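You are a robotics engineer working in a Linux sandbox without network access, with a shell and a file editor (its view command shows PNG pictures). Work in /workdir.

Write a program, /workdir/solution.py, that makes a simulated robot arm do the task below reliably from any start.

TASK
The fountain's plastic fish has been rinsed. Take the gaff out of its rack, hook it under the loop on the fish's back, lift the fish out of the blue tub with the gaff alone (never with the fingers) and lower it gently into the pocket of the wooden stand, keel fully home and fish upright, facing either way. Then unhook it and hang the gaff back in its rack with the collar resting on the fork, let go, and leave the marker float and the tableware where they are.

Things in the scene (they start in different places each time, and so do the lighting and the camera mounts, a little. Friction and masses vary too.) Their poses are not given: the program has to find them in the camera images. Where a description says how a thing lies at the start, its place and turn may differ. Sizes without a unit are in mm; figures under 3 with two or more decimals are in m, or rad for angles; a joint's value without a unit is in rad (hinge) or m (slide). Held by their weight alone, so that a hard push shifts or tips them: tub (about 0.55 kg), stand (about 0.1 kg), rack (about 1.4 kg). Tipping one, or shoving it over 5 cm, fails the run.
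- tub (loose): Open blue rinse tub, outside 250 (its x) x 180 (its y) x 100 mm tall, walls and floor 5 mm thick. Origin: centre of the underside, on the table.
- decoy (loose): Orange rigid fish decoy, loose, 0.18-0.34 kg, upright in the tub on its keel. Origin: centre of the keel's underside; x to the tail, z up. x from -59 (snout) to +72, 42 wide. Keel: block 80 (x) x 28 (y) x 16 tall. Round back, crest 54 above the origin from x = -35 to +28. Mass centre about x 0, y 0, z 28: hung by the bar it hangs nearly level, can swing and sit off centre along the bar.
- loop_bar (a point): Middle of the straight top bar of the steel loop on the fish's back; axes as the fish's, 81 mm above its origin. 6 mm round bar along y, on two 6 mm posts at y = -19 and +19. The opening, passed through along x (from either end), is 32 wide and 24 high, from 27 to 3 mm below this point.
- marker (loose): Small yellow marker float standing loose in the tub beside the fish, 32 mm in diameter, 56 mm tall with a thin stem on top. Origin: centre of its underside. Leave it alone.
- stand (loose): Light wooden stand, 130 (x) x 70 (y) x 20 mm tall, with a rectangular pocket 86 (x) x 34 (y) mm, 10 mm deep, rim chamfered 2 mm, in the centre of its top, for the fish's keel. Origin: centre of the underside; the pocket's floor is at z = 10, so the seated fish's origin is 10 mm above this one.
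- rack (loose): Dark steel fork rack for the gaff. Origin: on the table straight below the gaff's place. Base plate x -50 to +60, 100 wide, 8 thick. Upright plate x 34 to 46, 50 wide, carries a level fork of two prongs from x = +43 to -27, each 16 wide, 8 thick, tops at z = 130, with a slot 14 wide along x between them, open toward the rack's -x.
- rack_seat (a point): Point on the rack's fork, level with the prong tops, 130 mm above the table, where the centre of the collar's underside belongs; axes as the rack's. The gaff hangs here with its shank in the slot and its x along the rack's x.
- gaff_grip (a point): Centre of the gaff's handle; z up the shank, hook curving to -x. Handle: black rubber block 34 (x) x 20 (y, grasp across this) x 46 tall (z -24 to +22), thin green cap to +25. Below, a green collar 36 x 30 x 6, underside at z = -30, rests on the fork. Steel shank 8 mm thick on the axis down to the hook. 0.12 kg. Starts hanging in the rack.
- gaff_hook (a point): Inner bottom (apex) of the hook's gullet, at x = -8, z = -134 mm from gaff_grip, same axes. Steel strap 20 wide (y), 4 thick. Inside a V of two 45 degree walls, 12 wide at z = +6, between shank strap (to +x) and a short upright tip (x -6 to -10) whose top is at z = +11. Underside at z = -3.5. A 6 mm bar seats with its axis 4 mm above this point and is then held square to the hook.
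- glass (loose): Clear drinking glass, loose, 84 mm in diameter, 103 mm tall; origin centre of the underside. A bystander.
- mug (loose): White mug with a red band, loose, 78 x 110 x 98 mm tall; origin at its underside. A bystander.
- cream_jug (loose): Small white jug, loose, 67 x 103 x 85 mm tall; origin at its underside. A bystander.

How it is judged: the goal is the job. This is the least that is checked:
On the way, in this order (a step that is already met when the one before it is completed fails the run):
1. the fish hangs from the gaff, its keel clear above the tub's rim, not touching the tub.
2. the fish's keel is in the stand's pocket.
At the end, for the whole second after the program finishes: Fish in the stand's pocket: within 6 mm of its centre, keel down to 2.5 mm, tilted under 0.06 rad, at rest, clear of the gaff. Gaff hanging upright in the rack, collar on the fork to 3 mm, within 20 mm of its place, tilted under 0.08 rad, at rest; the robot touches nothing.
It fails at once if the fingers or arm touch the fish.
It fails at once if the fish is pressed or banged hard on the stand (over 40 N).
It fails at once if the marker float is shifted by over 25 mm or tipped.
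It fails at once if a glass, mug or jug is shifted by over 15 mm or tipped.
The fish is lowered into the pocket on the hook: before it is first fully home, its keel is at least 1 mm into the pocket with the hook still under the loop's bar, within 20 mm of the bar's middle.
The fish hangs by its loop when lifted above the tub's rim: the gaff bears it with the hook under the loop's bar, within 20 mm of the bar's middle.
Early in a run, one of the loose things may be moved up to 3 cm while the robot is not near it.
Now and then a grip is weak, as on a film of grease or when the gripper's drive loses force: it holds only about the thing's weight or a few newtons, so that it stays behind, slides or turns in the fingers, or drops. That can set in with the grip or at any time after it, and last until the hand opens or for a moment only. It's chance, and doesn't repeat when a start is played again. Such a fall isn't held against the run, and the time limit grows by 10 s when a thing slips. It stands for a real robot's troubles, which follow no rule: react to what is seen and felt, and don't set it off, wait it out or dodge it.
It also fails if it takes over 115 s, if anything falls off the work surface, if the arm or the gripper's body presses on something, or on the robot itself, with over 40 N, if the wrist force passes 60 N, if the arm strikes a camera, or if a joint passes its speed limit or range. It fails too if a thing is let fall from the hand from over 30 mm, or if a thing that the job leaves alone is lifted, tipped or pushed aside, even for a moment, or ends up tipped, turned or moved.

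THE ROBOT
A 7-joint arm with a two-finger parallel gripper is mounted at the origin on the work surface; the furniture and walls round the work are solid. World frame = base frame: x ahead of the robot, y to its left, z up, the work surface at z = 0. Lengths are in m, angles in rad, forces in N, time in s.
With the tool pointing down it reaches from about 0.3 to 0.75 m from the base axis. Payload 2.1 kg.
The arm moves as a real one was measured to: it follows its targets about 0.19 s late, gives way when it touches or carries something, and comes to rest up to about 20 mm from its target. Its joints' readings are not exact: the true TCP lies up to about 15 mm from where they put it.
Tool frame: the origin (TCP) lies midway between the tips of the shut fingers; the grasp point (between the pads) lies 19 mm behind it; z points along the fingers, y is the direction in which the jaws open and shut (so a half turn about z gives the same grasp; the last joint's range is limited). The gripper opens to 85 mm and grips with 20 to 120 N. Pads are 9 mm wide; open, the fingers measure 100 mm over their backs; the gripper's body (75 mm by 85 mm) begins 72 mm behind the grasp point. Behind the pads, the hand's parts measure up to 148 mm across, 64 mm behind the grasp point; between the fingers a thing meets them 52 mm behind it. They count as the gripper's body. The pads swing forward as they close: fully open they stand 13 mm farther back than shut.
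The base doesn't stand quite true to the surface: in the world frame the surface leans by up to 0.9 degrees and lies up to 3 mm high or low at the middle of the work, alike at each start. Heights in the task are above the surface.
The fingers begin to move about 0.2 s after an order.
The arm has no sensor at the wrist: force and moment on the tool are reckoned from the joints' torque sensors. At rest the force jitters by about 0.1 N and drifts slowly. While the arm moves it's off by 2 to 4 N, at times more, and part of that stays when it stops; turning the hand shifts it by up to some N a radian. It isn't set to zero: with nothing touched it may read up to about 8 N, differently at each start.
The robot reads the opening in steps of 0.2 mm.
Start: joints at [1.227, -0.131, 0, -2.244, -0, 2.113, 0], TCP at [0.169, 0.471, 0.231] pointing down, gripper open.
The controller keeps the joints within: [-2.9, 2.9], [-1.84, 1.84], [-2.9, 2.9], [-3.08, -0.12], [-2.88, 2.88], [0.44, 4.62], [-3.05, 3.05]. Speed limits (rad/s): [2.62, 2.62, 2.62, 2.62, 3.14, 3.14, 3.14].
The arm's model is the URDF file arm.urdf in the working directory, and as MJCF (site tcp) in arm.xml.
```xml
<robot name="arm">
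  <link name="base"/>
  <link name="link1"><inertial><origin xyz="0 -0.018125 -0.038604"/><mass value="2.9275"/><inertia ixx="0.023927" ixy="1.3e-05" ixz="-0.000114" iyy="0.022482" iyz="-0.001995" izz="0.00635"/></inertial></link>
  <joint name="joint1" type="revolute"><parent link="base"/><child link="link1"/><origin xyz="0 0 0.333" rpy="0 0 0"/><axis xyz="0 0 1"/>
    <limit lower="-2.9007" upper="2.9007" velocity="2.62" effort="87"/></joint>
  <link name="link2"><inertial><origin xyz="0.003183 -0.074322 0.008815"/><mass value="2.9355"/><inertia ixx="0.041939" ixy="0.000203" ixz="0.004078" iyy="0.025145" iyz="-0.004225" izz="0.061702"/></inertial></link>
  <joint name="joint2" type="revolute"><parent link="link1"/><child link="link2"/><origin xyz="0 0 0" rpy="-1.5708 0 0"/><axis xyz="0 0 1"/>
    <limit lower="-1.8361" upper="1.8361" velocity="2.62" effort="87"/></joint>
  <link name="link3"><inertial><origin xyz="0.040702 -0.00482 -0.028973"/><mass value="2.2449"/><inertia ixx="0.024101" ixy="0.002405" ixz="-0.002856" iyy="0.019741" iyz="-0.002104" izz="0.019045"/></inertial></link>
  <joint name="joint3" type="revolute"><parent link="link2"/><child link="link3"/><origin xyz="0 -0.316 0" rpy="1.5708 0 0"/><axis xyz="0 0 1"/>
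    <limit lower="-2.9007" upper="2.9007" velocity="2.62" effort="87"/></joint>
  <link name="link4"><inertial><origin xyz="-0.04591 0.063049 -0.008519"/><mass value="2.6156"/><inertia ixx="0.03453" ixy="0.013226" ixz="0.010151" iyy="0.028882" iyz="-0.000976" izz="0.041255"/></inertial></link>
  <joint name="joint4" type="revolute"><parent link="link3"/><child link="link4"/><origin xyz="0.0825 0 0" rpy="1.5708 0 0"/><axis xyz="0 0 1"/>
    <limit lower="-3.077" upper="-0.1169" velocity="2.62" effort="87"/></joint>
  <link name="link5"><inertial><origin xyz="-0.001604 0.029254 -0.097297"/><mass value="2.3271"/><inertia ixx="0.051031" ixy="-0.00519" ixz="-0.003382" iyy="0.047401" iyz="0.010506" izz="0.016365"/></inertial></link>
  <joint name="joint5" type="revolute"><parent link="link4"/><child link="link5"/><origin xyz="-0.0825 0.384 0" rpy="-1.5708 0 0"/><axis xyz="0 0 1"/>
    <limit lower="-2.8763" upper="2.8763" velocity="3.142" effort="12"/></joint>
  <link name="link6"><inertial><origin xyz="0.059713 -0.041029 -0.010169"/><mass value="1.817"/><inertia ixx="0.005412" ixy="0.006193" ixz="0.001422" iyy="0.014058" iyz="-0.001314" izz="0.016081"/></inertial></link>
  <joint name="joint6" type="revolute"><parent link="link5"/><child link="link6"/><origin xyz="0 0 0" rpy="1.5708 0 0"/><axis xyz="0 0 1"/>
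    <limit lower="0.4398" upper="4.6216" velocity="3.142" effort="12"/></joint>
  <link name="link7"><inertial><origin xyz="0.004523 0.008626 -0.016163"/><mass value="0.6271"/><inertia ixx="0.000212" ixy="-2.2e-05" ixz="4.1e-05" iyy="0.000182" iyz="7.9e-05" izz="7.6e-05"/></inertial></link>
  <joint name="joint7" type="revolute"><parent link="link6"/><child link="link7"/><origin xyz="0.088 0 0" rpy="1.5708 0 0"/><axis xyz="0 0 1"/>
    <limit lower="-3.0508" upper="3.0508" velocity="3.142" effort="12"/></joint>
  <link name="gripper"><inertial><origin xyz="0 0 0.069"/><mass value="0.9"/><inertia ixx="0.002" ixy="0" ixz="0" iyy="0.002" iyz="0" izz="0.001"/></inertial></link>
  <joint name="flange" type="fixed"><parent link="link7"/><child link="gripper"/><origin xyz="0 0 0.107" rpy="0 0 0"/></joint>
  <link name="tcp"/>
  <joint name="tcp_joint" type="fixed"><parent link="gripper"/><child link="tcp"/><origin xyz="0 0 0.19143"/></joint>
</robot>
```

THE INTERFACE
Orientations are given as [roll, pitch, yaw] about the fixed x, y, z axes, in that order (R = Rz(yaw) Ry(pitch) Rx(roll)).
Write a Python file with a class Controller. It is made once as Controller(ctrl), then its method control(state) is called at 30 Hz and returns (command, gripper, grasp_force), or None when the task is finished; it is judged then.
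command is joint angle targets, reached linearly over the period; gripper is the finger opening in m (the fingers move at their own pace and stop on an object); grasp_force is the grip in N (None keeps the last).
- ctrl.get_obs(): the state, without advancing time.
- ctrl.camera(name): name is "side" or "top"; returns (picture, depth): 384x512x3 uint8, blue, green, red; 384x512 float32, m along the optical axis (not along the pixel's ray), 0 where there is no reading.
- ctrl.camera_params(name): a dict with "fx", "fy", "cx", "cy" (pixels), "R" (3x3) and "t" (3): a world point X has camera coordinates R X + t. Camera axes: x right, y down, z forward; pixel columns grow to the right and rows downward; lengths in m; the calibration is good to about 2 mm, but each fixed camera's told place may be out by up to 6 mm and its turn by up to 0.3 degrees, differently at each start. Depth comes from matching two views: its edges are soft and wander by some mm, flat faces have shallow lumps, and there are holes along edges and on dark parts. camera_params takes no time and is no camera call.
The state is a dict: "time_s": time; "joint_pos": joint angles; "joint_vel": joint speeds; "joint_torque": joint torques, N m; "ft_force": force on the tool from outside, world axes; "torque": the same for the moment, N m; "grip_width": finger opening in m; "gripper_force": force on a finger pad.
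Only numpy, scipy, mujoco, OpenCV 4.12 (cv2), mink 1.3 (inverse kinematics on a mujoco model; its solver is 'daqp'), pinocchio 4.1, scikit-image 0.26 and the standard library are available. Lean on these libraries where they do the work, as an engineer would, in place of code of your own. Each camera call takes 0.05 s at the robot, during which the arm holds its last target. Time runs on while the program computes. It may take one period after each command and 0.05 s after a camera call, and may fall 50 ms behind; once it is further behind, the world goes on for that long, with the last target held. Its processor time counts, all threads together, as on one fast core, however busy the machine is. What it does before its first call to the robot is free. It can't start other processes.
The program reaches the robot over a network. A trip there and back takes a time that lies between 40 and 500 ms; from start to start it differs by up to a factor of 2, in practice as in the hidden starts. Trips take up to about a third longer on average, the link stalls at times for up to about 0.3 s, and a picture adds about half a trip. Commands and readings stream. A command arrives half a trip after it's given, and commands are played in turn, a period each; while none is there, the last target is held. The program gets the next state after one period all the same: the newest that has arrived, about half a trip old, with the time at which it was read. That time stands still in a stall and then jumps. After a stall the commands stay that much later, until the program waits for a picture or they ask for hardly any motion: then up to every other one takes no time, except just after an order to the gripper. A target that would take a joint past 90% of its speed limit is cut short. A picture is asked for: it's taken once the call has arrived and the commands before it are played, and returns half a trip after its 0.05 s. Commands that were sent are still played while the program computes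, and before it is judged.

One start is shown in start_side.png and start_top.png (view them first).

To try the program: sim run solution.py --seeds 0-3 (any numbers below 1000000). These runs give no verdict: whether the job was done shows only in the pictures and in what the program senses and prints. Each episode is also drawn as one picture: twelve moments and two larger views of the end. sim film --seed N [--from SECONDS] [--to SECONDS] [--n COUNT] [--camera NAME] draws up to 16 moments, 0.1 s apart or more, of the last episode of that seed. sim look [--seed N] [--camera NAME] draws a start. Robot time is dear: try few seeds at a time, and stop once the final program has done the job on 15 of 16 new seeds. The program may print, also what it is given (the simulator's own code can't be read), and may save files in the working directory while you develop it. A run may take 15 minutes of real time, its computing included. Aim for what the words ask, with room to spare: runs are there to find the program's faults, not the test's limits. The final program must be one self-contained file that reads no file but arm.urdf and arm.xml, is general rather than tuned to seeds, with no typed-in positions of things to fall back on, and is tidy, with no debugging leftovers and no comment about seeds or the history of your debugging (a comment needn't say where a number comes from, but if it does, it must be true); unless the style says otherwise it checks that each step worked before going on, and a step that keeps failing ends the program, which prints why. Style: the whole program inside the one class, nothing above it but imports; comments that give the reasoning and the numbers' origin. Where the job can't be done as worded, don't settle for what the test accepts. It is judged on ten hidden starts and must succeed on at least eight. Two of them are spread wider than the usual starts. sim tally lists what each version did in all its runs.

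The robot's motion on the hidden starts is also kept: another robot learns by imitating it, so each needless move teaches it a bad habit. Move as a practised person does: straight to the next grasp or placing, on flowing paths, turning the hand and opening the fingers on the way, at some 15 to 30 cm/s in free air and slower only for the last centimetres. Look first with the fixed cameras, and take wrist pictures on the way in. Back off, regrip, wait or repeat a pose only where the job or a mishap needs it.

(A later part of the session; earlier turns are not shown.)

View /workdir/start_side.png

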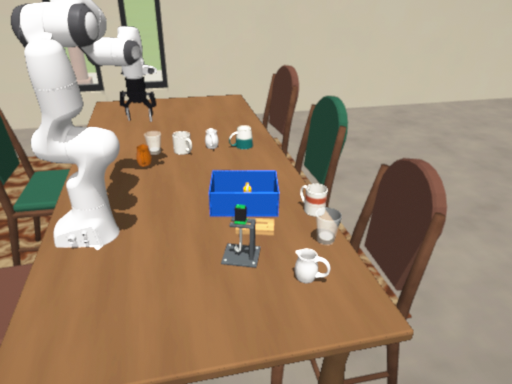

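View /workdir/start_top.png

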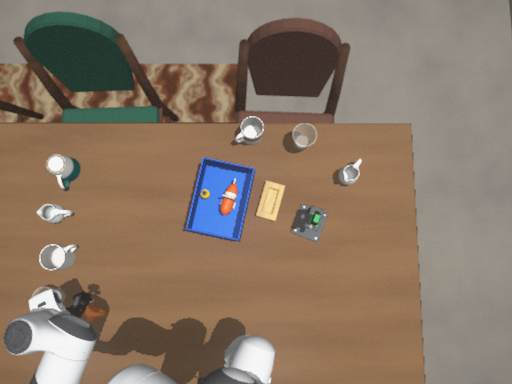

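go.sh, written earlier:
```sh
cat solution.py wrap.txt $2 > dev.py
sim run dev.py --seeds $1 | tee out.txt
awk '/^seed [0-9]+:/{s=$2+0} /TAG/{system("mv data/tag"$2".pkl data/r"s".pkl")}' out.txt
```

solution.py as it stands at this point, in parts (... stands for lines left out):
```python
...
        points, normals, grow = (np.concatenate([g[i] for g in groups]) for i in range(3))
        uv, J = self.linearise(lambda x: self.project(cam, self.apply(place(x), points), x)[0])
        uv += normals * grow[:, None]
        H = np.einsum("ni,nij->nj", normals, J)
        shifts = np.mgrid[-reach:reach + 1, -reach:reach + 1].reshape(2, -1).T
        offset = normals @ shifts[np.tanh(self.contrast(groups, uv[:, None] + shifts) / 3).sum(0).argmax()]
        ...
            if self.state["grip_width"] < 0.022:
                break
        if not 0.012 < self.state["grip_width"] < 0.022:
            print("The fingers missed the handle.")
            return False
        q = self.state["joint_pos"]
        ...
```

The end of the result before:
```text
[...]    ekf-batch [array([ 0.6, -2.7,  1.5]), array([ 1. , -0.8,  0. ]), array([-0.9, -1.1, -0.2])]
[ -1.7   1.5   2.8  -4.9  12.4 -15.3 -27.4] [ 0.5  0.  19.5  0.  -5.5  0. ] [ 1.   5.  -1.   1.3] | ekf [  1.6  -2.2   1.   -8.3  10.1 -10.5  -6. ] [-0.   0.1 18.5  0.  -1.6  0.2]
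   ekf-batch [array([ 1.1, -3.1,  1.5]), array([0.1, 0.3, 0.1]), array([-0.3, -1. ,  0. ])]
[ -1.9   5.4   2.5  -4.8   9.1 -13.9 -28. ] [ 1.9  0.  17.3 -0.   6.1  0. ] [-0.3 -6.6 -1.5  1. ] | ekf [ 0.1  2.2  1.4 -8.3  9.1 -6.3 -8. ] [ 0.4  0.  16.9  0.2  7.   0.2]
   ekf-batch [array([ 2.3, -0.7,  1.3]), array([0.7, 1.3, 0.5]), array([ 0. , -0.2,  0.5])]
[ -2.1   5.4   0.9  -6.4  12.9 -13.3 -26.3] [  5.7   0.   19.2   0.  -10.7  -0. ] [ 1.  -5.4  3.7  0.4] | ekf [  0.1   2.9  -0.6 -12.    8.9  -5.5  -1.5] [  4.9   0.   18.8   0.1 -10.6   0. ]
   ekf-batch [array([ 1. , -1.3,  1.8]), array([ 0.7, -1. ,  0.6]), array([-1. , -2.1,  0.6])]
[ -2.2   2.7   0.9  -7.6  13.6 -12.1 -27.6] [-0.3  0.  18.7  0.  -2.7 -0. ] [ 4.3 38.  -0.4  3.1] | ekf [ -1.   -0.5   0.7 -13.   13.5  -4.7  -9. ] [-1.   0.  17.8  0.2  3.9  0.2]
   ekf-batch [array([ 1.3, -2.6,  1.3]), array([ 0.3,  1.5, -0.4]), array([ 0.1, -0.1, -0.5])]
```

```bash
cd /workdir; cp solution.py old1.py; cat > solution.py <<'E'
import cv2
import mink
import mujoco
import numpy as np
from scipy import ndimage
from scipy.spatial.transform import Rotation


class Controller:
    """Gaffs the fish out of the tub, seats it in the stand and hangs the gaff up again.

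    The job has clearances of 3 to 6 mm, while the cameras and the joint readings are each out
    by up to 15 mm. So one Kalman filter estimates their errors together with the poses of the
    things, by fitting known outlines (the wrist's among them) to the edges in both pictures.
    The soft, sticky joint servo is cancelled by feed-forward, which the network's delay cannot
    upset; the height by which the hand then stays off its path tells what it carries.

    Poses are 4x4 matrices in the table's frame (z = 0 on the surface). The "hand" frame is the
    tool frame turned half round its x, so that its z points up like the gaff's. The job is a
    generator that yields one command a period.
    """

    # The filter's state. Each slice of six is a shift and a rotation vector: the errors of the
    # two cameras, the base on the table, the things, the gaff in the hand ("grip") and the
    # loop's bar in the hook ("hang").
    CAMERA = {"top": slice(0, 6), "side": slice(6, 12)}
    BASE, JOINTS = slice(12, 18), slice(18, 25)
    SLOT = {"tub": slice(25, 31), "stand": slice(31, 37), "rack": slice(37, 43), "fish": slice(43, 49),
            "grip": slice(49, 55), "hang": slice(55, 61), "gaff": slice(61, 67)}
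    # True minus read joint angles, fitted to pictures of this arm; the filter only starts here.
    JOINT_ERROR = np.array([-2.5, 5, 2.3, -5.6, 12, -13.5, -20]) / 1000

    # The servo, fitted to logs of this arm: springs and dampers in the joints (Q) and at the
    # flange (X), dry friction, a constant torque, and a weight (N) that it leaves unsupported.
    KQ = np.array([40, 30, 50, 25, 35, 25, 10.0])
    DQ = np.array([4.8, 5.9, 5.1, 5.2, 3.15, 1.95, 0.93])
    KX = np.repeat([395, 14.0], 3)
    DX = np.repeat([35, 1.75], 3)
    FRICTION = np.array([0.77, 1.2, 0.73, 0.95, 0.72, 0.83, 0.45])
    BIAS = np.array([-0.025, 0.93, 0.09, -1.33, 0.06, -0.375, 0.1])
    SAG = 4.3

    # Radius of the fish's round body along its x, read off averaged top pictures.
    PROFILE = np.array([(-59, 3), (-56, 8.5), (-50, 14), (-43, 18.7), (-35, 21),
                        (28, 21), (40, 17), (50, 11.5), (57, 6.5)]) / 1000

    # Places of the gaff's origin, worked out from the task's sizes.
    RACKED = 0.160    # above the rack's origin: fork 130 + collar 30
    BEARING = 0.211   # above the fish's origin, bar in the gullet: 81 + 134 - 4
    THREAD = 0.1963   # the same, with the hook (14.5 tall) midway up the opening (24 tall)
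    GULLET = 0.008    # along x from the bar, gullet under the bar
    CLEAR = 0.034     # the same, with the tip 13 mm from the bar and the shank short of the tail fin
    OVER = 0.305      # above the table, hook 37 mm over the fork, the tallest thing in its way
    GAFF_WEIGHT = 1.2

    DT = 1 / 30
    FAST = 0.3
    OPEN = 0.055      # 17 mm to spare on either side of the handle
    GRIP = 80         # N; the narrow pads must hold the fish's off-centre weight without turning

    class Failed(Exception):
        """The job cannot go on."""

    class Dropped(Exception):
        """The gaff has left the fingers."""

    def __init__(self, ctrl):
        cv2.setNumThreads(1)
        self.ctrl = ctrl
        self.lens = {cam: ctrl.camera_params(cam) for cam in self.CAMERA}
        self.model = mujoco.MjModel.from_xml_path("arm.xml")
        self.data = mujoco.MjData(self.model)
        self.config = mink.Configuration(self.model)
        self.reach = mink.FrameTask("tcp", "site", 1.0, 0.5)
        # Six joints are enough, so joint 3 stays put and its friction is out of the game.
        self.posture = mink.PostureTask(self.model, cost=[0, 0, 1, 0, 0, 0, 0])
        self.limits = [mink.ConfigurationLimit(self.model, min_distance_from_limits=0.06)]

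        self.x, sd = np.zeros(67), np.zeros(67)
        self.x[self.JOINTS] = self.JOINT_ERROR
        sd[self.JOINTS] = [0.003] * 6 + [0.006]
        sd[self.BASE] = [0, 0, 0.01, 0.015, 0.015, 0]
        for s in self.CAMERA.values():
            sd[s] = [0.003] * 3 + [0.0025] * 3
        self.P = np.diag(sd ** 2)

        self.state = self.q = self.home = None  # readings; planned joint angles; the hand's start
        self.rub = np.zeros(7)                  # share of each joint's friction being overcome
        self.opening, self.load = self.OPEN, 0.0
        self.weight = 2.55                      # of the fish: the middle of its range until weighed
        self.flip = np.eye(4)                   # a half turn if the fish is hooked from its snout
        self.held = self.seated = self.strayed = False
        self.script = self.run()

    def control(self, state):
        self.state = state
        return next(self.script, None)

    # ------------------------------------------------------------------ the job

    def run(self):
        self.q = self.state["joint_pos"].copy()
        try:
            self.survey()
            yield from self.approach_gaff()
            for _ in range(4):
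                try:
                    yield from self.attempt()
                except self.Dropped:
                    print("The gaff slipped out of the fingers.")
                    yield from self.recover()
                hung = yield from self.let_go()
                if self.seated and hung:
                    print("Done: the fish is in its stand and the gaff hangs in its rack.")
                    return
                if self.strayed:
                    yield from self.stand_back()
                    if self.seated and hung:
                        print("Done: a second look shows the fish in its stand.")
                        return
                    yield from self.approach_gaff()
            raise self.Failed("four attempts did not " + ("hang the gaff up" if self.seated else "seat the fish"))
        except (self.Failed, self.Dropped) as why:
            print(f"Stopped: {why}.")

    def attempt(self):
        """From above the racked gaff round to having it back on the fork, still gripped.

        After a slip the gaff goes back early, since only in the rack can it be gripped afresh.
        """
        if (yield from self.take_gaff()) and not self.seated:
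            hooked, way = yield from self.hook_fish()
            if hooked:
                way = yield from self.seat_fish()
            yield from self.return_gaff(way)
        elif self.held:
            yield from self.set_gaff_down([])

    def approach_gaff(self):
        """Stops with the fingertips 25 mm above the cap, where hand and gaff are seen together."""
        yield from self.move([(self.where("rack") @ self.shift(z=0.21), self.FAST)], 0.7)
        _, side = yield from self.look("top", "side")
        self.recheck("rack", side)
        self.see_racked_gaff(side)

    def take_gaff(self):
        """Grips the handle and raises it off the fork. Returns whether it came along."""
        S = self.shift
        grasp = self.where("gaff") @ S(z=-0.017)  # pads mid-handle, tips 7 mm above the collar
        yield from self.move([(grasp @ S(z=0.045), 0.13), (grasp, 0.13)])
        self.opening = 0.0
        yield from self.hold(0.2)
        # The fingers close during this picture, the last in which the arm leaves the tub in view.
        top, = yield from self.look("top")
        if self.fish_in_tub():
            self.recheck("tub", top)
            self.recheck("fish", top)
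        yield from self.hold(1.5, until=lambda: self.state["grip_width"] < 0.022)
        if not 0.012 < self.state["grip_width"] < 0.022:
            print("The fingers missed the handle.")
            return False
        self.note_grip()
        yield from self.carry([(self.where("gaff") @ S(z=0.016), 0.08)], 0.35)
        side, = yield from self.look("side")
        return not self.slipped(side)

    def hook_fish(self):
        """Takes the fish's weight on the hook. Returns whether it hangs and, if not, the way out."""
        S, rack = self.shift, self.where("rack")
        # The hook is wider than the slot, so the gaff leaves past the prongs' ends (x = -27).
        # It stops with the hook above the tub's rim, where the side camera sees all of it.
        yield from self.carry([(rack @ S(-0.045, z=0.19), 0.12), (rack @ S(-0.06, z=self.OVER), 0.25),
                               (self.facing("fish") @ S(self.CLEAR, z=0.265), self.FAST)])
        top, side = yield from self.look("top", "side")
        self.recheck("stand", top, side)
        self.recheck("rack", top, side)
        if self.slipped(side):
            return False, []

        fish = self.facing("fish")
        self.flip = np.linalg.solve(fish, self.where("fish"))
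        touch = fish @ S(self.GULLET, z=self.BEARING)
        yield from self.carry([(fish @ S(self.CLEAR, z=self.THREAD + 0.012), 0.14),
                               (fish @ S(self.CLEAR, z=self.THREAD), 0.06),
                               (fish @ S(self.GULLET + 0.001, z=self.THREAD), 0.04),
                               (touch @ S(z=0.012), 0.04)], 0.4, (touch, self.GAFF_WEIGHT, self.weight))
        side, = yield from self.look("side")
        q = side["q"]
        if self.slipped(side) or not self.weigh(q):
            print("The fish is not safely on the hook.")
            yield from self.carry([(fish @ S(self.GULLET, z=self.THREAD), 0.04)], 0.4,
                                  (touch, self.GAFF_WEIGHT, self.load - self.GAFF_WEIGHT))
            return False, self.way_out(fish)
        # The gullet centres and squares the bar; its place along itself and the swing stay free.
        self.derive("hang", lambda x: self.between(self.gaff(q, x), self.where("fish", x) @ S(z=0.081))
                    * [0, 1, 0, 0, 0, 0], [3e-4, 1e-3, 3e-4, 0.003, 0.04, 0.005])
        return True, []

    def seat_fish(self):
        """Lowers the hanging fish into the pocket. Returns the hook's way out of the loop."""
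        S = self.shift
        high = self.BEARING + 0.14  # the keel passes 37 mm above the tub's rim and the tableware
        start = self.gaff(self.q, self.x)
        start[2, 3] = high
        for _ in range(3):
            # The slow blend spans more than a swing of the fish (about 0.55 s), so it hardly swings.
            above = self.facing("stand") @ S(self.GULLET)
            yield from self.carry([(start, 0.2), (above @ S(z=high), 0.25),
                                   (above @ S(z=self.BEARING + 0.04), 0.18)], 0.9)
            _, side = yield from self.look("top", "side")
            self.slipped(side)  # this close to the pocket the best answer to a slip is to go on
            q = side["q"]
            seen = self.align(side, lambda x: self.gaff(q, x) @ self.keel(x) @ self.flip,
                              self.parts("fish", side), 2, 0.2)
            if not self.weigh(q) and not seen > 0.5:
                print("The fish came off the hook.")
                self.strayed, self.load = True, self.GAFF_WEIGHT
                return [(above @ S(z=self.OVER), 0.2)]

            # Aim the keel at the pocket; once it is inside, bring the bar over it so that it lands level.
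            keel = self.keel(self.x)[:3, 3]
            seat = self.facing("stand") @ S(0, -keel[1], 0.01)
            entry, touch = (seat @ S(x, z=self.BEARING) for x in (-keel[0], self.GULLET))
            free = seat @ S(self.GULLET, z=self.THREAD)
            transfer = (touch, self.GAFF_WEIGHT, self.weight)
            yield from self.carry([(entry @ S(z=0.018), 0.05), (entry @ S(z=0.006), 0.025),
                                   (touch, 0.025), (free, 0.04)], 0.4, transfer)
            side, = yield from self.look("side")
            self.slipped(side)
            # A fish on the rim stands 10 mm high, and its back then holds the hook 5 mm up.
            propped = self.gaff(side["q"], self.x)[2, 3] - free[2, 3] > 0.0035
            if self.see_seated_fish(side) and not propped:
                self.seated = True
                return self.way_out(seat)
            print("The keel is not home: lifting the fish aside for a new look at the stand.")
            yield from self.carry([(touch @ S(z=0.025), 0.04), (above @ S(z=high), 0.18), (start, 0.25)],
                                  0.9, transfer)
            self.recheck("stand", *(yield from self.look("top", "side")))
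        raise self.Failed("the keel missed the pocket three times")

    def way_out(self, fish):
        """Backs the hook out of the loop, and rises slowly until its tip is past the bar."""
        S = self.shift
        return [(fish @ S(self.GULLET, z=self.THREAD), 0.04), (fish @ S(self.CLEAR, z=self.THREAD), 0.055),
                (fish @ S(self.CLEAR + 0.002, z=self.THREAD + 0.016), 0.08),
                (fish @ S(self.CLEAR, z=self.OVER - 0.01), 0.25)]

    def return_gaff(self, way):
        """Brings the gaff to the mouth of the slot, checks how it sits in the hand, and slides it in."""
        S, rack = self.shift, self.where("rack")
        yield from self.carry(way + [(rack @ S(-0.07, z=self.OVER), self.FAST), (rack @ S(-0.05, z=0.185), 0.22)])
        side, = yield from self.look("side")
        self.slipped(side)
        if self.seated and self.has_moved("fish", side) and not self.fish_in_pocket():
            print("The fish was disturbed as the hook left it.")
            self.seated, self.strayed = False, True
        rack = self.where("rack")
        yield from self.set_gaff_down([(rack @ S(-0.042, z=0.18), 0.08), (rack @ S(z=0.17), 0.08)])

    def set_gaff_down(self, way):
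        """Aims 1 mm low, so that the collar rests on the fork before the fingers open."""
        seat = self.where("rack") @ self.shift(z=self.RACKED)
        yield from self.carry(way + [(seat @ self.shift(z=-0.001), 0.035)], 0.4, (seat, 0, self.GAFF_WEIGHT))

    def let_go(self):
        """Opens, rises clear of the handle, and returns whether the gaff hangs in its place."""
        self.held, self.load, self.opening = False, 0.0, self.OPEN
        yield from self.hold(1.5, until=lambda: self.state["grip_width"] > 0.024)
        yield from self.move([(self.where("rack") @ self.shift(z=0.21), 0.18)], 0.4)
        side, = yield from self.look("side")
        return self.see_racked_gaff(side)

    def stand_back(self):
        """After a mishap: clears the cameras' view and finds the stand and the fish anew."""
        here = self.hand(self.q, self.x)
        here[2, 3] = max(here[2, 3], 0.27)
        away = self.shift(*self.home[:2, 3], 0.27)
        yield from self.move([(here, 0.2), (away, self.FAST)], 0.7)
        top, side = yield from self.look("top", "side")
        self.has_moved("stand", top)
        self.find_stray_fish(top, side)
        self.seated, self.strayed = self.fish_in_pocket(), False
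        return top, side

    def recover(self):
        self.load, self.opening = 0.0, self.OPEN
        yield from self.stand_back()
        yield from self.approach_gaff()

    # ------------------------------------------------------------------ what is seen and felt

    def survey(self):
        """Finds everything. The things that both cameras see tie the two views together."""
        top, side = self.shoot("top"), self.shoot("side")
        self.see_table(top)
        self.see_table(side)
        for name, rough in (("tub", self.rough_tub), ("stand", self.rough_stand),
                            ("rack", self.rough_rack), ("fish", self.rough_fish)):
            if not self.settle(name, rough(top), top):
                raise self.Failed(f"the outline of the {name} does not fit the top picture")
            if name != "fish":  # from the side the tub hides it
                self.align(side, self.placing(name), self.parts(name, side), 7 if name == "tub" else 4)
        self.see_hand(top, 10)
        self.see_hand(side, 6)
        self.home = self.hand(self.q, self.x)

    def look(self, *cameras):
        """Takes pictures with the arm at rest and corrects the hand's pose from them."""
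        yield from self.hold(0.07)
        # Constant joint errors are not the whole truth, so recent sightings count for a little more.
        self.P[self.JOINTS, self.JOINTS] += 0.0003 ** 2 * np.eye(7)
        shots = []
        for cam in cameras:
            shots.append(self.shoot(cam))
            self.see_hand(shots[-1], 4)
        return shots

    def see_table(self, shot):
        """Fits a plane to the depth within the arm's reach and tells the filter that it is z = 0."""
        p = self.cloud(shot)[::2, ::2].reshape(-1, 3).astype(float)
        p = p[(abs(p[:, 2]) < 0.03) & (np.hypot(p[:, 0], p[:, 1]) < 0.85) & (p[:, 0] > 0.15)]
        A, flat = np.c_[p[:, :2], np.ones(len(p))], np.ones(len(p), bool)
        for limit in (0.015, 0.01, 0.008, 0.008):
            plane = np.linalg.lstsq(A[flat], p[flat, 2], rcond=None)[0]
            flat = abs(p[:, 2] - A @ plane) < limit
        xy = p[flat, :2].mean(0) + p[flat, :2].std(0) * [(1, 1), (1, -1), (-1, 1), (-1, -1)]
        local = self.apply(np.linalg.inv(self.eye(shot["cam"], self.x)), np.c_[xy, xy @ plane[:2] + plane[2]])
        z, H = self.linearise(lambda x: self.apply(self.eye(shot["cam"], x), local)[:, 2])
        self.x, self.P = self.fuse(H, -z, 0.0006 ** 2 * np.eye(4))

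    def see_hand(self, shot, reach):
        """From above, the grey cap on the wrist; from the side, flange, gripper body and fingers.

        Their sizes were fitted to pictures of the arm in many poses.
        """
        q = shot["q"]
        if shot["cam"] == "top":
            cap = self.ring(0.0342, 0.0333, 0.368) + (0.0005, 0.0005, 0)
            cap[:, 2] -= 0.285 * cap[:, 0]
            # The cap is part of link 6, so joint 7 does not turn it.
            return self.align(shot, lambda x: self.hand(np.r_[q[:6], -x[self.JOINTS][6]], x),
                              [(cap, -shot["b"] / 25, 0, None)], reach, 0.2, 0.4)

        view = np.linalg.solve(self.hand(q, self.x), self.eye("side", self.x))[:2, 3]
        view /= np.linalg.norm(view)
        # A white housing on the wrist, towards (+x, -y), hides the more of the body the more it faces us.
        hidden_above = 0.149 + 0.1 * (0.85 - (view[0] - view[1]) / np.sqrt(2))
        body = np.vstack([self.ring(0.0368, 0.0368, z) for z in (0.149, 0.187)])
        luma = shot["luma"]
        parts = [(self.ring(0.0286, 0.0286, 0.1892), luma / 20, 0,
                  lambda p, n: (n[:, 1] > 0.9) & (p[:, 0] - p[:, 1] < 0.026)),
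                 (body, -luma / 6, 0,
                  lambda p, n: (abs(p[:, 2] - 0.168) < 0.018) & ((p[:, 0] - p[:, 1] < 0.01) | (p[:, 2] < hidden_above)))]
        half, near = 500 * shot["width"], np.sign(view[1])
        back = 13 * (half / 42.5) ** 2  # open fingers stand farther back
        if abs(view[1]) < 0.6:  # both fingers, edge on
            fingers = [((-6, 6), (s * (half + 2), s * (half + 9.5)), (6 + back, 40 + back), shot["grey"] / 6, -0.12)
                       for s in (-1, 1)]
        elif self.held:  # the near pad, light against the black handle
            fingers = [((-4.5, 4.5), (near * (half + 1), near * (half + 5)), (0, 17), luma / 8, 0.2)]
        else:  # the near finger's black back
            fingers = [((-7, 7), (near * (half + 5), near * (half + 9)), (18 + back, 42 + back), -luma / 8, -0.12)]
        parts += [(self.box(*f[:3]), *f[3:], lambda p, n: abs(n[:, 0]) > 0.95) for f in fingers]
        return self.align(shot, lambda x: self.hand(q, x), parts, reach)

    def see_racked_gaff(self, side):
        """Finds the gaff along the slot. Returns whether it hangs upright, within 8 mm of its place."""
        self.derive("gaff", lambda x: self.vector(self.where("rack", x) @ self.shift(z=self.RACKED)),
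                    [1e-3, 5e-4, 3e-4, 0.002, 0.005, 0.005])
        model = self.placing("gaff"), self.parts("gaff", side)
        if not (self.align(side, *model, accept=0.6) > 0.6
                or self.relocate(side, "gaff", *model, (0.03, 0, 0, 0, 0.12, 0), 0.5)):
            raise self.Failed("the gaff is not in its rack")
        off = self.between(self.where("rack"), self.where("gaff"))
        return abs(off[0]) < 0.008 and abs(off[4]) < 0.04

    def see_seated_fish(self, side):
        """Whether the picture agrees with a fish in the pocket (a hidden fish does not disagree)."""
        seat = np.linalg.solve(self.where("stand"), self.facing("stand")) @ self.shift(z=0.01) @ self.flip
        self.derive("fish", lambda x: self.vector(self.where("stand", x) @ seat), [0.002, 0.002, 0, 0, 0, 0.02])
        support = self.align(side, self.placing("fish"), self.parts("fish", side), 1, 0.2)
        return not support < 0.4 and self.fish_in_pocket()

    def fish_in_pocket(self):
        """The keel has 3 mm of play; the rest of the margin is for the error of measuring."""
        return np.all(abs(self.between(self.where("stand"), self.where("fish"))[:3] - (0, 0, 0.01)) < (0.007, 0.007, 0.004))

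    def fish_in_tub(self):
        return np.all(abs(self.between(self.where("tub"), self.where("fish"))[:2]) < (0.125, 0.09))

    def has_moved(self, name, shot):
        """Follows a thing that was shifted on the table. None if the picture cannot tell."""
        model = self.placing(name), self.parts(name, shot)
        support = self.align(shot, *model, accept=1)
        if support > 0.7:
            return False
        if self.relocate(shot, name, *model, (0.04, 0.04, 0, 0, 0, 0.12), max(0.6, support + 0.2)):
            return True
        return False if support > 0.5 else None

    def recheck(self, name, *shots):
        """Makes sure of a thing's place, by the first picture that can tell."""
        for i, shot in enumerate(shots):
            moved = self.has_moved(name, shot)
            if moved:
                print(f"The {name} has been moved; following it.")
                for other in shots[i + 1:]:
                    self.align(other, self.placing(name), self.parts(name, other))
            if moved is not None:
                return
        print(f"The {name} is not to be made out now; keeping its last place.")

    def note_grip(self):
        """The pads centre and square the handle; it keeps its place and its tilt in their plane."""
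        q = self.state["joint_pos"]
        self.derive("grip", lambda x: self.between(self.hand(q, x), self.where("gaff", x)) * [1, 0, 1, 0, 1, 0],
                    [5e-4, 2e-4, 7e-4, 0.002, 0.005, 0.002])
        self.held, self.load = True, self.GAFF_WEIGHT

    def slipped(self, side):
        """Measures the gaff in the hand. True if its hook has moved by 3 mm or the grip is weak."""
        s, before = self.SLOT["grip"], self.where("grip")
        model = (lambda x: self.gaff(side["q"], x)), self.parts("gaff", side)
        self.P[s, s] += np.diag([2e-4, 0, 2e-4, 0, 0.003, 0]) ** 2
        support = self.align(side, *model, bias=0.2, accept=0.75)
        if not support > 0.75:
            self.relocate(side, "grip", *model, (0.015, 0, 0.04, 0, 0.4, 0), max(0.6, support + 0.1))
        slip = np.linalg.norm((self.where("grip") - before) @ (0, 0, -0.134, 1))
        force = self.state["gripper_force"]
        if slip < 0.003 and force > self.GRIP / 4:
            return False
        print(f"The grip is weak: the hook moved by {1000 * slip:.0f} mm, the pads press with {force:.0f} N.")
        return True

    def weigh(self, q):
        """The arm is a spring balance of about 2 mm/N. Returns whether it bears the fish (1.8 N or more)."""
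        K, J = self.stiffness(self.q)
        give = np.linalg.solve(K, J[2])
        extra = J[2] @ (self.q - q) / (J[2] @ give)
        self.load, self.q = self.load + extra, self.q - give * extra
        if self.load - self.GAFF_WEIGHT < 0.9:
            return False
        self.weight = self.load - self.GAFF_WEIGHT
        return True

    # ------------------------------------------------------------------ first guesses from colour

    def patch(self, name, mask, height, size):
        """The patch of the top picture nearest to a size (mm): its centre, direction and points."""
        count, labels, stats, _ = cv2.connectedComponentsWithStats(mask.astype(np.uint8))
        best, least = None, 0.4
        for i in range(1, count):
            if stats[i, cv2.CC_STAT_AREA] < size[0] * size[1] / 50:  # a pixel covers about 11 square mm
                continue
            p = self.unproject("top", np.argwhere(labels == i)[:, ::-1], height)
            centre, sides, angle = cv2.minAreaRect((p[:, :2] * 1000).astype(np.float32))
            misfit = abs(np.log((np.sort(sides)[::-1] + 3) / size)).max()
            if misfit < least:
                yaw = np.radians((angle + 90 * (sides[1] > sides[0]) + 90) % 180 - 90)
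                best, least = (np.array(centre) / 1000, yaw, p), misfit
        if best is None:
            raise self.Failed(f"the {name} is not in the top picture")
        return best

    def rough_tub(self, top):
        centre, yaw, _ = self.patch("tub", self.blue(top), 0.1, (250, 180))
        return [*centre, 0, 0, 0, yaw]

    def rough_stand(self, top):
        """Its wood is yellower than the table's, whatever the light."""
        b, g, r = top["b"], top["g"], top["r"]
        z, hue = cv2.medianBlur(self.cloud(top)[..., 2].copy(), 3), g / (r + 1)
        mask = (hue > np.median(hue[abs(z) < 0.004]) + 0.06) & (hue < 1.05) & (b < 0.92 * g) & (abs(z - 0.015) < 0.02)
        centre, yaw, _ = self.patch("stand", ndimage.binary_opening(ndimage.binary_closing(mask)), 0.02, (130, 70))
        return [*centre, 0, 0, 0, yaw]

    def rough_rack(self, top):
        """It stands under the green cap, turned so that the fork covers the points at the fork's height."""
        cloud = self.cloud(top)
        green = (top["g"] > 1.3 * np.maximum(top["r"], top["b"])) & (top["g"] > 50)
        high = abs(cv2.medianBlur(cloud[..., 2].copy(), 3) - 0.18) < 0.02
        centre, _, _ = self.patch("gaff's cap", green & high, 0.185, (32, 18))
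        d = cloud.reshape(-1, 3) - (*centre, 0)
        d = d[(np.hypot(d[:, 0], d[:, 1]) < 0.06) & (abs(d[:, 2] - 0.128) < 0.012), :2]
        yaws = np.radians(np.arange(-180, 180, 3))
        along, across = d @ [np.cos(yaws), np.sin(yaws)], d @ [-np.sin(yaws), np.cos(yaws)]
        outside = np.maximum(abs(along - 0.0095) - 0.0345, abs(across) - 0.022).clip(0, 0.01)
        return [*centre, 0, 0, 0, yaws[outside.sum(0).argmin()]]

    def rough_fish(self, top):
        """The long patch inside the blue that is not yellow. Its white band lies towards the tail."""
        b, g, r = top["b"], top["g"], top["r"]
        mask = ndimage.binary_fill_holes(self.blue(top)) & (r > 0.9 * b) & ~((g > 0.8 * r) & (b < 0.5 * g))
        mask = ndimage.binary_opening(ndimage.binary_fill_holes(mask), iterations=2)
        return self.fish_from_patch(top, mask, 0.005)

    def fish_from_patch(self, top, mask, height):
        p = self.patch("fish", mask, height + 0.033, (112, 46))[2]
        centre = p[:, :2].mean(0)
        across, axis = np.linalg.eigh(np.cov(p[:, :2].T))[1].T
        white = self.sample(top["b"] / (top["r"] + 1), self.project("top", p, self.x)[0]) > 0.7
        band = p[white & (abs((p[:, :2] - centre) @ across) < 0.012), :2]
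        axis = axis if np.sum((band - centre) @ axis) > 0 else -axis
        return [*(centre + 0.002 * axis), height, 0, 0, np.arctan2(axis[1], axis[0])]

    def find_stray_fish(self, top, side):
        """Finds the fish anywhere. Upright, its crest is 54 mm above the table, tub, pocket or stand."""
        z = self.cloud(top)[..., 2]
        orange = (top["b"] < 0.5 * top["r"]) & (top["g"] < 0.8 * top["r"]) & (abs(z - 0.06) < 0.035)
        mask = ndimage.binary_closing(ndimage.binary_opening(orange), np.ones((11, 11)))  # across the band
        p = self.patch("fish", mask, 0.04, (112, 46))[2]
        height = np.percentile(self.sample(z.copy(), self.project("top", p, self.x)[0]), 75) - 0.054
        if height < -0.006:
            raise self.Failed("the fish lies on its side, where the gaff cannot hook it")
        if not self.settle("fish", self.fish_from_patch(top, mask, height), top):
            raise self.Failed("the outline of the fish does not fit the top picture")
        i = self.SLOT["fish"].start + 2
        if self.fish_in_tub():
            self.x[i] = 0.005
        else:
            self.P[i, i] = 0.004 ** 2
            self.align(side, self.placing("fish"), self.parts("fish", side), 2)

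    @staticmethod
    def blue(shot):
        return (shot["b"] > 1.5 * shot["r"]) & (shot["b"] > 1.15 * shot["g"]) & (shot["b"] > 40)

    def settle(self, name, rough, top):
        """Starts a thing's estimate. The first fit only improves the guess, so no picture counts twice."""
        before = self.x.copy(), self.P.copy()
        for reach in (3, 2, 1):
            self.x, self.P = before[0].copy(), before[1].copy()
            self.derive(name, lambda x: np.array(rough, float), [0.01, 0.01, 0, 0, 0, 0.2])
            support = self.align(top, self.placing(name), self.parts(name, top), reach, accept=0.2)
            rough = self.x[self.SLOT[name]].copy()
        return support > 0.5

    # ------------------------------------------------------------------ fitting outlines to edges

    def parts(self, name, shot):
        """The convex parts of a thing, each as (corner points, image, margin, choice of edge points).

        The image is brighter inside the part, and scaled so that a step of 1 a pixel is a clear
        edge. The margin (pixels) is how far outside the true outline that edge was found on average.
        """
        b, g, r = shot["b"], shot["g"], shot["r"]
        side = shot["cam"] == "side"
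        if name == "tub":
            return [(self.box((-125, 125), (-90, 90), (0, 100)), (b - r) / 20, 0, None)]
        if name == "stand":
            return [(self.box((-65, 65), (-35, 35), (20,)), g / 8, 0.3 if side else 0.15, None)]
        if name == "rack":
            plate = (self.box((-50, 60), (-50, 50), (0, 8)), (b - 0.6 * r) / 5, -0.43 if side else -0.15, None)
            cap = (self.box((-15, 15), (-8, 8), (181, 185)), (g - r) / 12, -0.4 if side else 0, None)
            return [plate, cap] if self.home is None else [plate]  # at first the gaff is in its place
        if name == "gaff":
            shank = np.vstack([self.ring(0.004, 0.004, z)[::4] for z in (-0.042, -0.11)])
            return [(self.box((-18, 18), (-15, 15), (-30, -24)), (g - np.maximum(r, b)) / 8, -0.23,
                     lambda p, n: n[:, 1] > -0.5),
                    (shank, shot["grey"] / 6 - shot["luma"] / 20, 0, lambda p, n: abs(p[:, 2] + 0.076) < 0.033)]
        # The fish, leaving out where its loop, band and fins break the outline.
        body = np.vstack([self.ring(k, k, x)[::2, ::-1] for x, k in self.PROFILE]) + (0, 0, 0.033)
        orange = 20 * (r - b) / (r + 10)
        if side:
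            return [(body, orange, -0.14, lambda p, n: (abs(p[:, 0] - 0.009) > 0.018) & (p[:, 0] < 0.053)
                     & ((n[:, 1] < 0) | (abs(p[:, 0]) > 0.036)))]
        if self.fish_in_tub():
            return [(body, r / 15, 0, lambda p, n: (abs(p[:, 0] + 0.011) > 0.021) & (p[:, 0] < 0.053))]
        return [(body, orange, 0, lambda p, n: (abs(p[:, 0] + 0.003) > 0.029) & (p[:, 0] < 0.053))]

    def outline(self, cam, T, solid):
        """Points along a convex solid's outline, away from its corners, and their normals in the picture."""
        uv = self.project(cam, self.apply(T, solid), self.x)[0]
        start = cv2.convexHull(uv.astype(np.float32), returnPoints=False)[:, 0]
        end = np.roll(start, -1)
        d = uv[end] - uv[start]
        length = np.linalg.norm(d, axis=1)
        normal = d[:, ::-1] * (1, -1) / length[:, None]
        arc = np.cumsum(length)
        s = np.arange(0, arc[-1], max(1.0, arc[-1] / 90))
        before, i, after = (np.searchsorted(arc, (s + k) % arc[-1]) for k in (-1.2, 0, 1.2))
        smooth = (normal[before] * normal[after]).sum(1) > 0.8
        points = solid[end[i]] + (solid[start[i]] - solid[end[i]]) * ((arc[i] - s) / length[i])[:, None]
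        return points[smooth], normal[i[smooth]]

    def edges(self, shot, T, parts):
        """The outline points of each part that nothing hides, going by the depth picture."""
        groups = []
        for solid, image, margin, choice in parts:
            p, n = self.outline(shot["cam"], T, solid)
            if not len(p):
                continue
            uv, z = self.project(shot["cam"], self.apply(T, p), self.x)
            seen = (self.sample(shot["near"], uv.round()) > z - 0.045) & (choice(p, n) if choice else True)
            if seen.sum() >= 4:
                groups.append((p[seen], n[seen], np.full(seen.sum(), margin), image))
        return groups if sum(len(g[0]) for g in groups) >= 10 else []

    def contrast(self, groups, uv):
        """The outward fall of each part's image at trial places uv, one row of them for each point."""
        rows = np.split(uv, np.cumsum([len(g[0]) for g in groups])[:-1])
        return np.vstack([self.sample(image, at - n[:, None] / 2) - self.sample(image, at + n[:, None] / 2)
                          for at, (_, n, _, image) in zip(rows, groups)]).clip(0)

    def align(self, shot, place, parts, reach=1, bias=0.15, accept=0.5):
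        """Updates the filter so that the parts, at the pose place(x), meet the picture's edges.

        Looks up to `reach` pixels away. Returns the share of the outline that then lies on an
        edge (nan if it is hidden), and keeps the update only if that is above `accept`.
        """
        groups = self.edges(shot, place(self.x), parts)
        if not groups:
            return np.nan
        points, normals, margin = (np.concatenate([g[i] for g in groups]) for i in range(3))
        uv, J = self.linearise(lambda x: self.project(shot["cam"], self.apply(place(x), points), x)[0])
        uv += normals * margin[:, None]
        H = np.einsum("ni,nij->nj", normals, J)
        # Light and blur shift and swell a whole part at once, which no number of points averages out.
        part = np.repeat(np.arange(len(groups)), [len(g[0]) for g in groups])
        shared = bias ** 2 * (normals @ normals.T + 2) * (part == part[:, None])

        shifts = np.mgrid[-reach:reach + 1, -reach:reach + 1].reshape(2, -1).T
        offset = normals @ shifts[np.tanh(self.contrast(groups, uv[:, None] + shifts) / 3).sum(0).argmax()]
        s = np.linspace(-3, 3, 25)
        for spread in (1.0, 0.6, 0.4):
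            # Along each normal, the middle of the nearest strong peak; outliers lose their weight.
            c = self.contrast(groups, uv[:, None] + (offset[:, None] + s)[..., None] * normals[:, None])
            c *= abs(s - s[(c * np.exp(-s ** 2 / 5)).argmax(1), None]) <= 1.5
            strength = c.max(1)
            peak = (c - strength[:, None] / 2).clip(0) + 1e-9
            error = peak @ s / peak.sum(1)
            weight = (strength > 1) / (1 + (error / spread) ** 2) ** 2 + 1e-6
            measured = offset + error
            x, P = self.fuse(H, measured, np.diag(0.3 ** 2 / weight) + shared)
            offset = H @ (x - self.x)
        agree = (strength > 1) & (abs(measured - offset) < 0.7)
        support = np.mean(np.bincount(part, agree) / np.bincount(part))
        if support > accept:
            self.x, self.P = x, P
        return support

    def relocate(self, shot, name, place, parts, spans, accept):
        """Searches a grid of poses within +-spans for a thing that has moved, and refits it there."""
        T = place(self.x)
        groups = self.edges(shot, T, parts)
        if not groups:
            return False
        points = np.vstack([g[0] for g in groups])
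        share = np.concatenate([np.full(len(g[0]), 1 / len(g[0])) for g in groups])
        steps = np.repeat([0.0025, 0.04], 3)  # each moves the outline by about a pixel
        axes = [step * np.arange(-round(span / step), round(span / step) + 1) for span, step in zip(spans, steps)]
        moves, turns = (np.stack(np.meshgrid(*a), -1).reshape(-1, 3) for a in (axes[:3], axes[3:]))
        tried = []
        for turn in turns:
            p = self.apply(T, self.apply(self.pose([0, 0, 0, *turn]), points)[:, None] + moves)
            score = share @ np.tanh(self.contrast(groups, self.project(shot["cam"], p, self.x)[0]) / 3)
            tried.append((score.max(), *moves[score.argmax()], *turn))
        before, s = (self.x.copy(), self.P.copy()), self.SLOT[name]
        axes = np.kron(np.eye(2), self.where(name)[:3, :3]) * (3 * steps * np.sign(spans))
        self.x[s] = self.vector(self.where(name) @ self.pose(max(tried)[1:]))
        self.P[s, s] += axes @ axes.T
        if self.align(shot, place, parts, accept=accept) > accept:
            return True
        self.x, self.P = before
        return False

    # ------------------------------------------------------------------ the filter

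    def linearise(self, f):
        """f at the present estimate, and its slopes along the uncertain parts of the state."""
        value = f(self.x)
        J = np.zeros(value.shape + self.x.shape)
        for i in np.flatnonzero(self.P.diagonal()):
            x = self.x.copy()
            x[i] += 1e-5
            J[..., i] = (f(x) - value) / 1e-5
        return value, J

    def fuse(self, H, innovation, noise):
        gain = np.linalg.solve(H @ self.P @ H.T + noise, H @ self.P).T
        P = self.P - gain @ H @ self.P
        return self.x + gain @ innovation, (P + P.T) / 2

    def derive(self, name, f, sd):
        """Sets a pose to f(x), give or take sd, so that it follows later corrections of the rest."""
        s, F = self.SLOT[name], np.eye(len(self.x))
        self.x[s], F[s] = self.linearise(f)
        self.P = F @ self.P @ F.T
        self.P[s, s] += np.diag(np.square(sd))

    def where(self, name, x=None):
        return self.pose((self.x if x is None else x)[self.SLOT[name]])

    def placing(self, name):
        return lambda x: self.where(name, x)

    def facing(self, name):
        """Loop and pocket serve from either end: the end that asks the least turn of the gaff."""
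        T = self.where(name)
        return T if T[:3, 0] @ self.where("rack")[:3, 0] > 0 else T @ self.shift(yaw=np.pi)

    def hand(self, q, x):
        self.data.qpos[:] = q + x[self.JOINTS]
        mujoco.mj_kinematics(self.model, self.data)
        T = np.eye(4)
        T[:3, :3], T[:3, 3] = self.data.site_xmat[0].reshape(3, 3), self.data.site_xpos[0]
        return self.pose(x[self.BASE]) @ T * (1, -1, -1, 1)

    def gaff(self, q, x):
        return self.hand(q, x) @ self.where("grip", x)

    def keel(self, x):
        """The hanging fish's origin in the gaff's frame."""
        return self.shift(-self.GULLET, z=-0.130) @ self.where("hang", x) @ self.shift(z=-0.081)

    # ------------------------------------------------------------------ cameras

    def shoot(self, cam):
        picture, depth = self.ctrl.camera(cam)
        state = self.ctrl.get_obs()
        b, g, r = cv2.split(picture.astype(np.float32))
        return {"cam": cam, "q": state["joint_pos"], "width": state["grip_width"], "depth": depth,
                "b": b, "g": g, "r": r, "luma": 0.114 * b + 0.587 * g + 0.299 * r,
                "grey": -100 * abs(r - b) / (np.maximum(r, b) + 10),
                "near": cv2.erode(np.where(depth > 0, depth, 9).astype(np.float32), np.ones((3, 3)))}

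    def eye(self, cam, x):
        told = np.eye(4)
        told[:3, :3] = np.transpose(self.lens[cam]["R"])
        told[:3, 3] = -told[:3, :3] @ self.lens[cam]["t"]
        return self.pose(x[self.BASE]) @ told @ self.pose(x[self.CAMERA[cam]])

    def project(self, cam, points, x):
        k, E = self.lens[cam], self.eye(cam, x)
        c = (points - E[:3, 3]) @ E[:3, :3]
        return c[..., :2] / c[..., 2:] * (k["fx"], k["fy"]) + (k["cx"], k["cy"]), c[..., 2]

    def unproject(self, cam, uv, height):
        k, E = self.lens[cam], self.eye(cam, self.x)
        ray = np.c_[(uv - (k["cx"], k["cy"])) / (k["fx"], k["fy"]), np.ones(len(uv))] @ E[:3, :3].T
        return E[:3, 3] + ray * (height - E[2, 3]) / ray[:, 2:]

    def cloud(self, shot):
        k, d = self.lens[shot["cam"]], shot["depth"]
        v, u = np.indices(d.shape, np.float32)
        c = np.dstack([(u - k["cx"]) / k["fx"] * d, (v - k["cy"]) / k["fy"] * d, d]).astype(np.float32)
        return cv2.transform(c, self.eye(shot["cam"], self.x)[:3])

    @staticmethod
    def sample(image, uv):
        grid = uv.reshape(len(uv), -1, 2).astype(np.float32)
        return cv2.remap(image, grid, None, cv2.INTER_LINEAR, borderMode=cv2.BORDER_REPLICATE).reshape(uv.shape[:-1])

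    # ------------------------------------------------------------------ motion

    def carry(self, legs, blend=0.5, transfer=None):
        """move() for poses of the gaff. transfer: (pose, load below it, weight added above it)."""
        to_hand = np.linalg.inv(self.where("grip"))
        loads = None
        if transfer:
            T, below, added = transfer
            loads = (T @ to_hand)[2, 3] + np.array([-0.002, 0.002]), (below, below + added)
        yield from self.move([(T @ to_hand, speed) for T, speed in legs], blend, loads)

    def move(self, legs, blend=0.5, loads=None):
        """One flowing move of the hand along straight legs (pose, speed), smoothed over `blend` seconds."""
        T, knots, times = self.hand(self.q, self.x), [self.q], [0.0]
        for goal, speed in legs:
            d = self.between(T, goal)
            length, turn = np.linalg.norm(d[:3]), np.linalg.norm(d[3:])
            n = int(max(length / 0.03, turn / 0.15)) + 1
            for i in range(1, n + 1):
                knots.append(self.solve(T @ self.pose(d * i / n), knots[-1]))
                # No joint is asked for more than half its top speed.
                times.append(times[-1] + max(length / speed / n, abs(knots[-1] - knots[-2]).max() / 1.3, 1e-3))
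            T = goal
        t = np.arange(-blend / 2, times[-1] + blend / 2 + self.DT, self.DT)
        window = np.hanning(2 * round(blend / 2 / self.DT) + 1)
        path = np.stack([np.interp(t, times, k) for k in np.transpose(knots)], 1)
        path = ndimage.convolve1d(path, window / window.sum(), axis=0, mode="nearest")
        speeds = np.gradient(path, self.DT, axis=0)
        for q, v, a in zip(path, speeds, np.gradient(speeds, self.DT, axis=0)):
            if loads:
                self.load = np.interp(self.hand(q, self.x)[2, 3], *loads)
            yield self.command(q, v, a)

    def hold(self, seconds, until=None):
        for _ in range(round(seconds / self.DT)):
            yield self.command(self.q, np.zeros(7), np.zeros(7))
            if until and until():
                return

    def solve(self, T, q):
        """The joint readings, near q, at which the hand truly is at T."""
        self.reach.set_target(mink.SE3.from_matrix(np.linalg.solve(self.pose(self.x[self.BASE]), T) * (1, -1, -1, 1)))
        self.config.update(q + self.x[self.JOINTS])
        self.posture.set_target(self.config.q)
        for _ in range(10):
            step = mink.solve_ik(self.config, [self.reach, self.posture], 1.0, "daqp", 1e-6, limits=self.limits)
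            self.config.integrate_inplace(step, 1.0)
            if abs(step).max() < 0.01:
                break
        if np.linalg.norm(self.reach.compute_error(self.config)) > 0.01:
            raise self.Failed(f"the place {T[:3, 3].round(2)} is out of reach")
        return self.config.q - self.x[self.JOINTS]

    def stiffness(self, q):
        """The servo's stiffness matrix and the flange's Jacobian."""
        self.data.qpos[:] = q
        mujoco.mj_forward(self.model, self.data)
        J = np.zeros((6, 7))
        mujoco.mj_jacBody(self.model, self.data, J[:3], J[3:], self.model.body("gripper").id)
        return np.diag(self.KQ) + J.T * self.KX @ J, J

    def command(self, q, v, a):
        """The target that stretches the servo's springs by just the torque that the motion needs."""
        if self.held and self.state["grip_width"] < 0.012:
            self.held = False
            raise self.Dropped("the gaff slipped out of the fingers again")
        # Friction changes sides within 0.4 mrad of a joint's reversal, but over at least four periods.
        self.rub = np.clip(self.rub + np.clip((q - self.q) / 2e-4, -0.5, 0.5), -1, 1)
        self.q = q
        K, J = self.stiffness(q)
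        torque = np.zeros(7)
        mujoco.mj_mulM(self.model, self.data, torque, a)
        torque += self.DQ * v + J.T @ (self.DX * (J @ v)) + self.FRICTION * self.rub
        torque += self.BIAS + J[2] * (self.SAG + self.load)
        return q + np.linalg.solve(K, torque), self.opening, self.GRIP

    # ------------------------------------------------------------------ geometry

    @staticmethod
    def pose(v):
        T = np.eye(4)
        T[:3, :3] = cv2.Rodrigues(np.array(v[3:], float))[0]
        T[:3, 3] = v[:3]
        return T

    @staticmethod
    def vector(T):
        return np.r_[T[:3, 3], Rotation.from_matrix(T[:3, :3]).as_rotvec()]

    def between(self, A, B):
        return self.vector(np.linalg.solve(A, B))

    def shift(self, x=0.0, y=0.0, z=0.0, yaw=0.0):
        return self.pose([x, y, z, 0, 0, yaw])

    @staticmethod
    def apply(T, points):
        return points @ T[:3, :3].T + T[:3, 3]

    @staticmethod
    def box(xs, ys, zs):
        """The corners of a box given in mm."""
        return np.array([(x, y, z) for x in xs for y in ys for z in zs]) / 1000

    @staticmethod
    def ring(a, b, z):
        t = np.linspace(0, 2 * np.pi, 64, endpoint=False)
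        return np.c_[a * np.cos(t), b * np.sin(t), np.full(64, z)]
E
cat > epi.txt <<'E'

Logged=Controller
class Controller(Logged):
    notes=None
    def align(s,shot,place,parts,*a,**k):
        r=Logged.align(s,shot,place,parts,*a,**k); s.notes=(s.notes or [])+['%s%s:%.2f'%(s.cur[:4],shot['cam'][0].upper(),r)] if not r>.75 else s.notes; return r
    def parts(s,n,shot): s.cur=n; return Logged.parts(s,n,shot)
    def see_hand(s,*a): s.cur='hand'; return Logged.see_hand(s,*a)
    def look(s,*c):
        r=yield from Logged.look(s,*c); s.lags.append(round(1e3*float(np.linalg.norm((s.hand(r[-1]['q'],s.x)-s.hand(s.q,s.x))[:3,3])),1)); return r
    def run(s):
        s.lags=[]
        yield from Logged.run(s)
        mm=lambda v:(v*1e3).round(1)
        print('t=%.1f'%s.state['time_s'],'lags',s.lags,'w %.1f'%s.weight,'grip',mm(s.x[49:55][[0,2,4]]),'hang',mm(s.x[[56,59]]),'sidefish',mm(s.between(s.where('stand'),s.where('fish')))[[0,1,5]]);print(' '.join(s.notes or []))
        try:
            s.held=False;h=s.hand(s.q,s.x);h[2,3]=max(h[2,3],.24)
            yield from s.move([(h,.3),(s.shift(.2,-.42,.26),.4)])
            top,side=yield from s.look('top','side');a=s.where('stand')
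            ok=s.settle('stand',s.x[31:37].copy(),top),s.settle('fish',s.x[43:49].copy(),top);s.P[45,45]=.005**2;s.align(side,s.placing('fish'),s.parts('fish',side),3)
            print('TRUTH',bool(all(ok)),'fish',mm(s.between(s.where('stand'),s.where('fish')))[[0,1,2,5]],'stand moved',mm(s.between(a,s.where('stand')))[[0,1,5]],'gaff',mm(s.between(s.where('rack'),s.where('gaff')))[[0,2,4]])
        except Exception as e: print('epi',repr(e))
E
sed -i 's/| tee out.txt/> out.txt; grep -v "TAG\\|printed\\|drawn" out.txt | sed "s,peaks.*limit),,"/' go.sh; bash go.sh 4-9 epi.txt
```

```text
seed 4: ran (30.69 s, 0.26 s of it while the program computed)
  : {'wrist_N': 4.71, 'joint_speed': 0.42}
    The stand has been moved; following it.
    Done: the fish is in its stand and the gaff hangs in its rack.
    t=27.0 lags [0.8, 0.8, 0.4, 0.2, 1.2, 0.7, 1.1, 1.0, 0.4] w 2.0 grip [ 0.6 17.   3.1] hang [  0.5 -27.1] sidefish [-0.9  0.5 21.3]
    handT:0.72 stanT:0.01 handT:0.68
    TRUTH True fish [-1.5  1.5 10.   3.5] stand moved [ 0.2 -0.2  0.1] gaff [  0.5 160.    1.2]
seed 5: ran (32.11 s, 0.31 s of it while the program computed)
  : {'wrist_N': 4.1, 'joint_speed': 0.34}
    The stand has been moved; following it.
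    Done: the fish is in its stand and the gaff hangs in its rack.
    t=27.8 lags [0.9, 1.0, 0.8, 0.6, 1.7, 1.4, 1.1, 0.9, 1.1] w 2.4 grip [ 1.7 16.9  3.2] hang [ 2.1 26.9] sidefish [ 0.1  1.7 -3.2]
    handT:0.74 handT:0.72 handT:0.73 gaffS:0.74 handT:0.73 stanT:0.11
    TRUTH True fish [0.8 1.  9.7 3.3] stand moved [-0.2  0.2  0.5] gaff [ -0.4 160.1   1. ]
seed 6: ran (37.27 s, 0.27 s of it while the program computed)
  : {'wrist_N': 4.5, 'joint_speed': 0.35}
    The grip is weak: the hook moved by 17 mm, the pads press with 6 N.
    The stand has been moved; following it.
    Done: the fish is in its stand and the gaff hangs in its rack.
    t=32.9 lags [1.0, 1.0, 1.1, 0.8, 1.1, 0.7, 0.4, 0.6, 0.4, 1.0, 0.9, 0.9] w 2.2 grip [ 1.8 16.4 -2.8] hang [ 1.  -7.2] sidefish [-0.5  0.6 10.6]
    handT:0.72 handT:0.74 gaffS:0.29 handT:0.72 handT:0.73 stanT:0.01
    TRUTH True fish [-0.9  0.5 10.4 -4.1] stand moved [0.2 0.1 0.6] gaff [ -0.5 160.    0.8]
seed 7: ran (31.77 s, 0.23 s of it while the program computed)
  : {'wrist_N': 4.84, 'joint_speed': 0.42}
    The stand has been moved; following it.
    Done: the fish is in its stand and the gaff hangs in its rack.
    t=27.7 lags [1.1, 1.1, 0.8, 0.4, 0.5, 0.6, 0.5, 0.9, 0.8] w 2.9 grip [ 2.  17.1  6.3] hang [1.4 5.6] sidefish [ 1.9  0.7 20.3]
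    handT:0.72 handT:0.70 handT:0.68 stanT:0.00 fishS:0.49 fishS:0.54
    TRUTH True fish [ 0.6 -0.8 10.  -9.3] stand moved [ 0.3  0.2 -1.7] gaff [ -0.5 160.1  -0.4]
seed 8: ran (33.08 s, 0.23 s of it while the program computed)
  : {'wrist_N': 5.29, 'joint_speed': 0.37}
    The stand has been moved; following it.
    Done: the fish is in its stand and the gaff hangs in its rack.
    t=28.9 lags [0.7, 0.8, 0.9, 1.3, 1.7, 0.4, 0.5, 0.8, 0.7] w 1.9 grip [ 2.3 16.9 -3.6] hang [  0.9 -11.3] sidefish [-0.9  0.9 17.9]
    handT:0.69 handT:0.68 stanT:0.61
    TRUTH True fish [-0.7  1.3 11.  -6.7] stand moved [0.1 0.1 1.2] gaff [ -0.1 160.    0.4]
seed 9: ran (31.57 s, 0.24 s of it while the program computed)
  : {'wrist_N': 4.28, 'joint_speed': 0.39}
    The stand has been moved; following it.
    Done: the fish is in its stand and the gaff hangs in its rack.
    t=27.5 lags [0.8, 0.8, 0.4, 0.8, 1.6, 1.0, 0.8, 0.6, 0.5] w 2.3 grip [ 1.4 17.4  2.6] hang [  0.  -22.6] sidefish [-0.1  0.4 16.4]
    handT:0.70 handT:0.63 handT:0.70 handT:0.75 stanT:0.59
    TRUTH True fish [-0.4  0.4 10.1 12.5] stand moved [0.2 0.1 0.1] gaff [ -0.  160.1   0.1]
6 run
```

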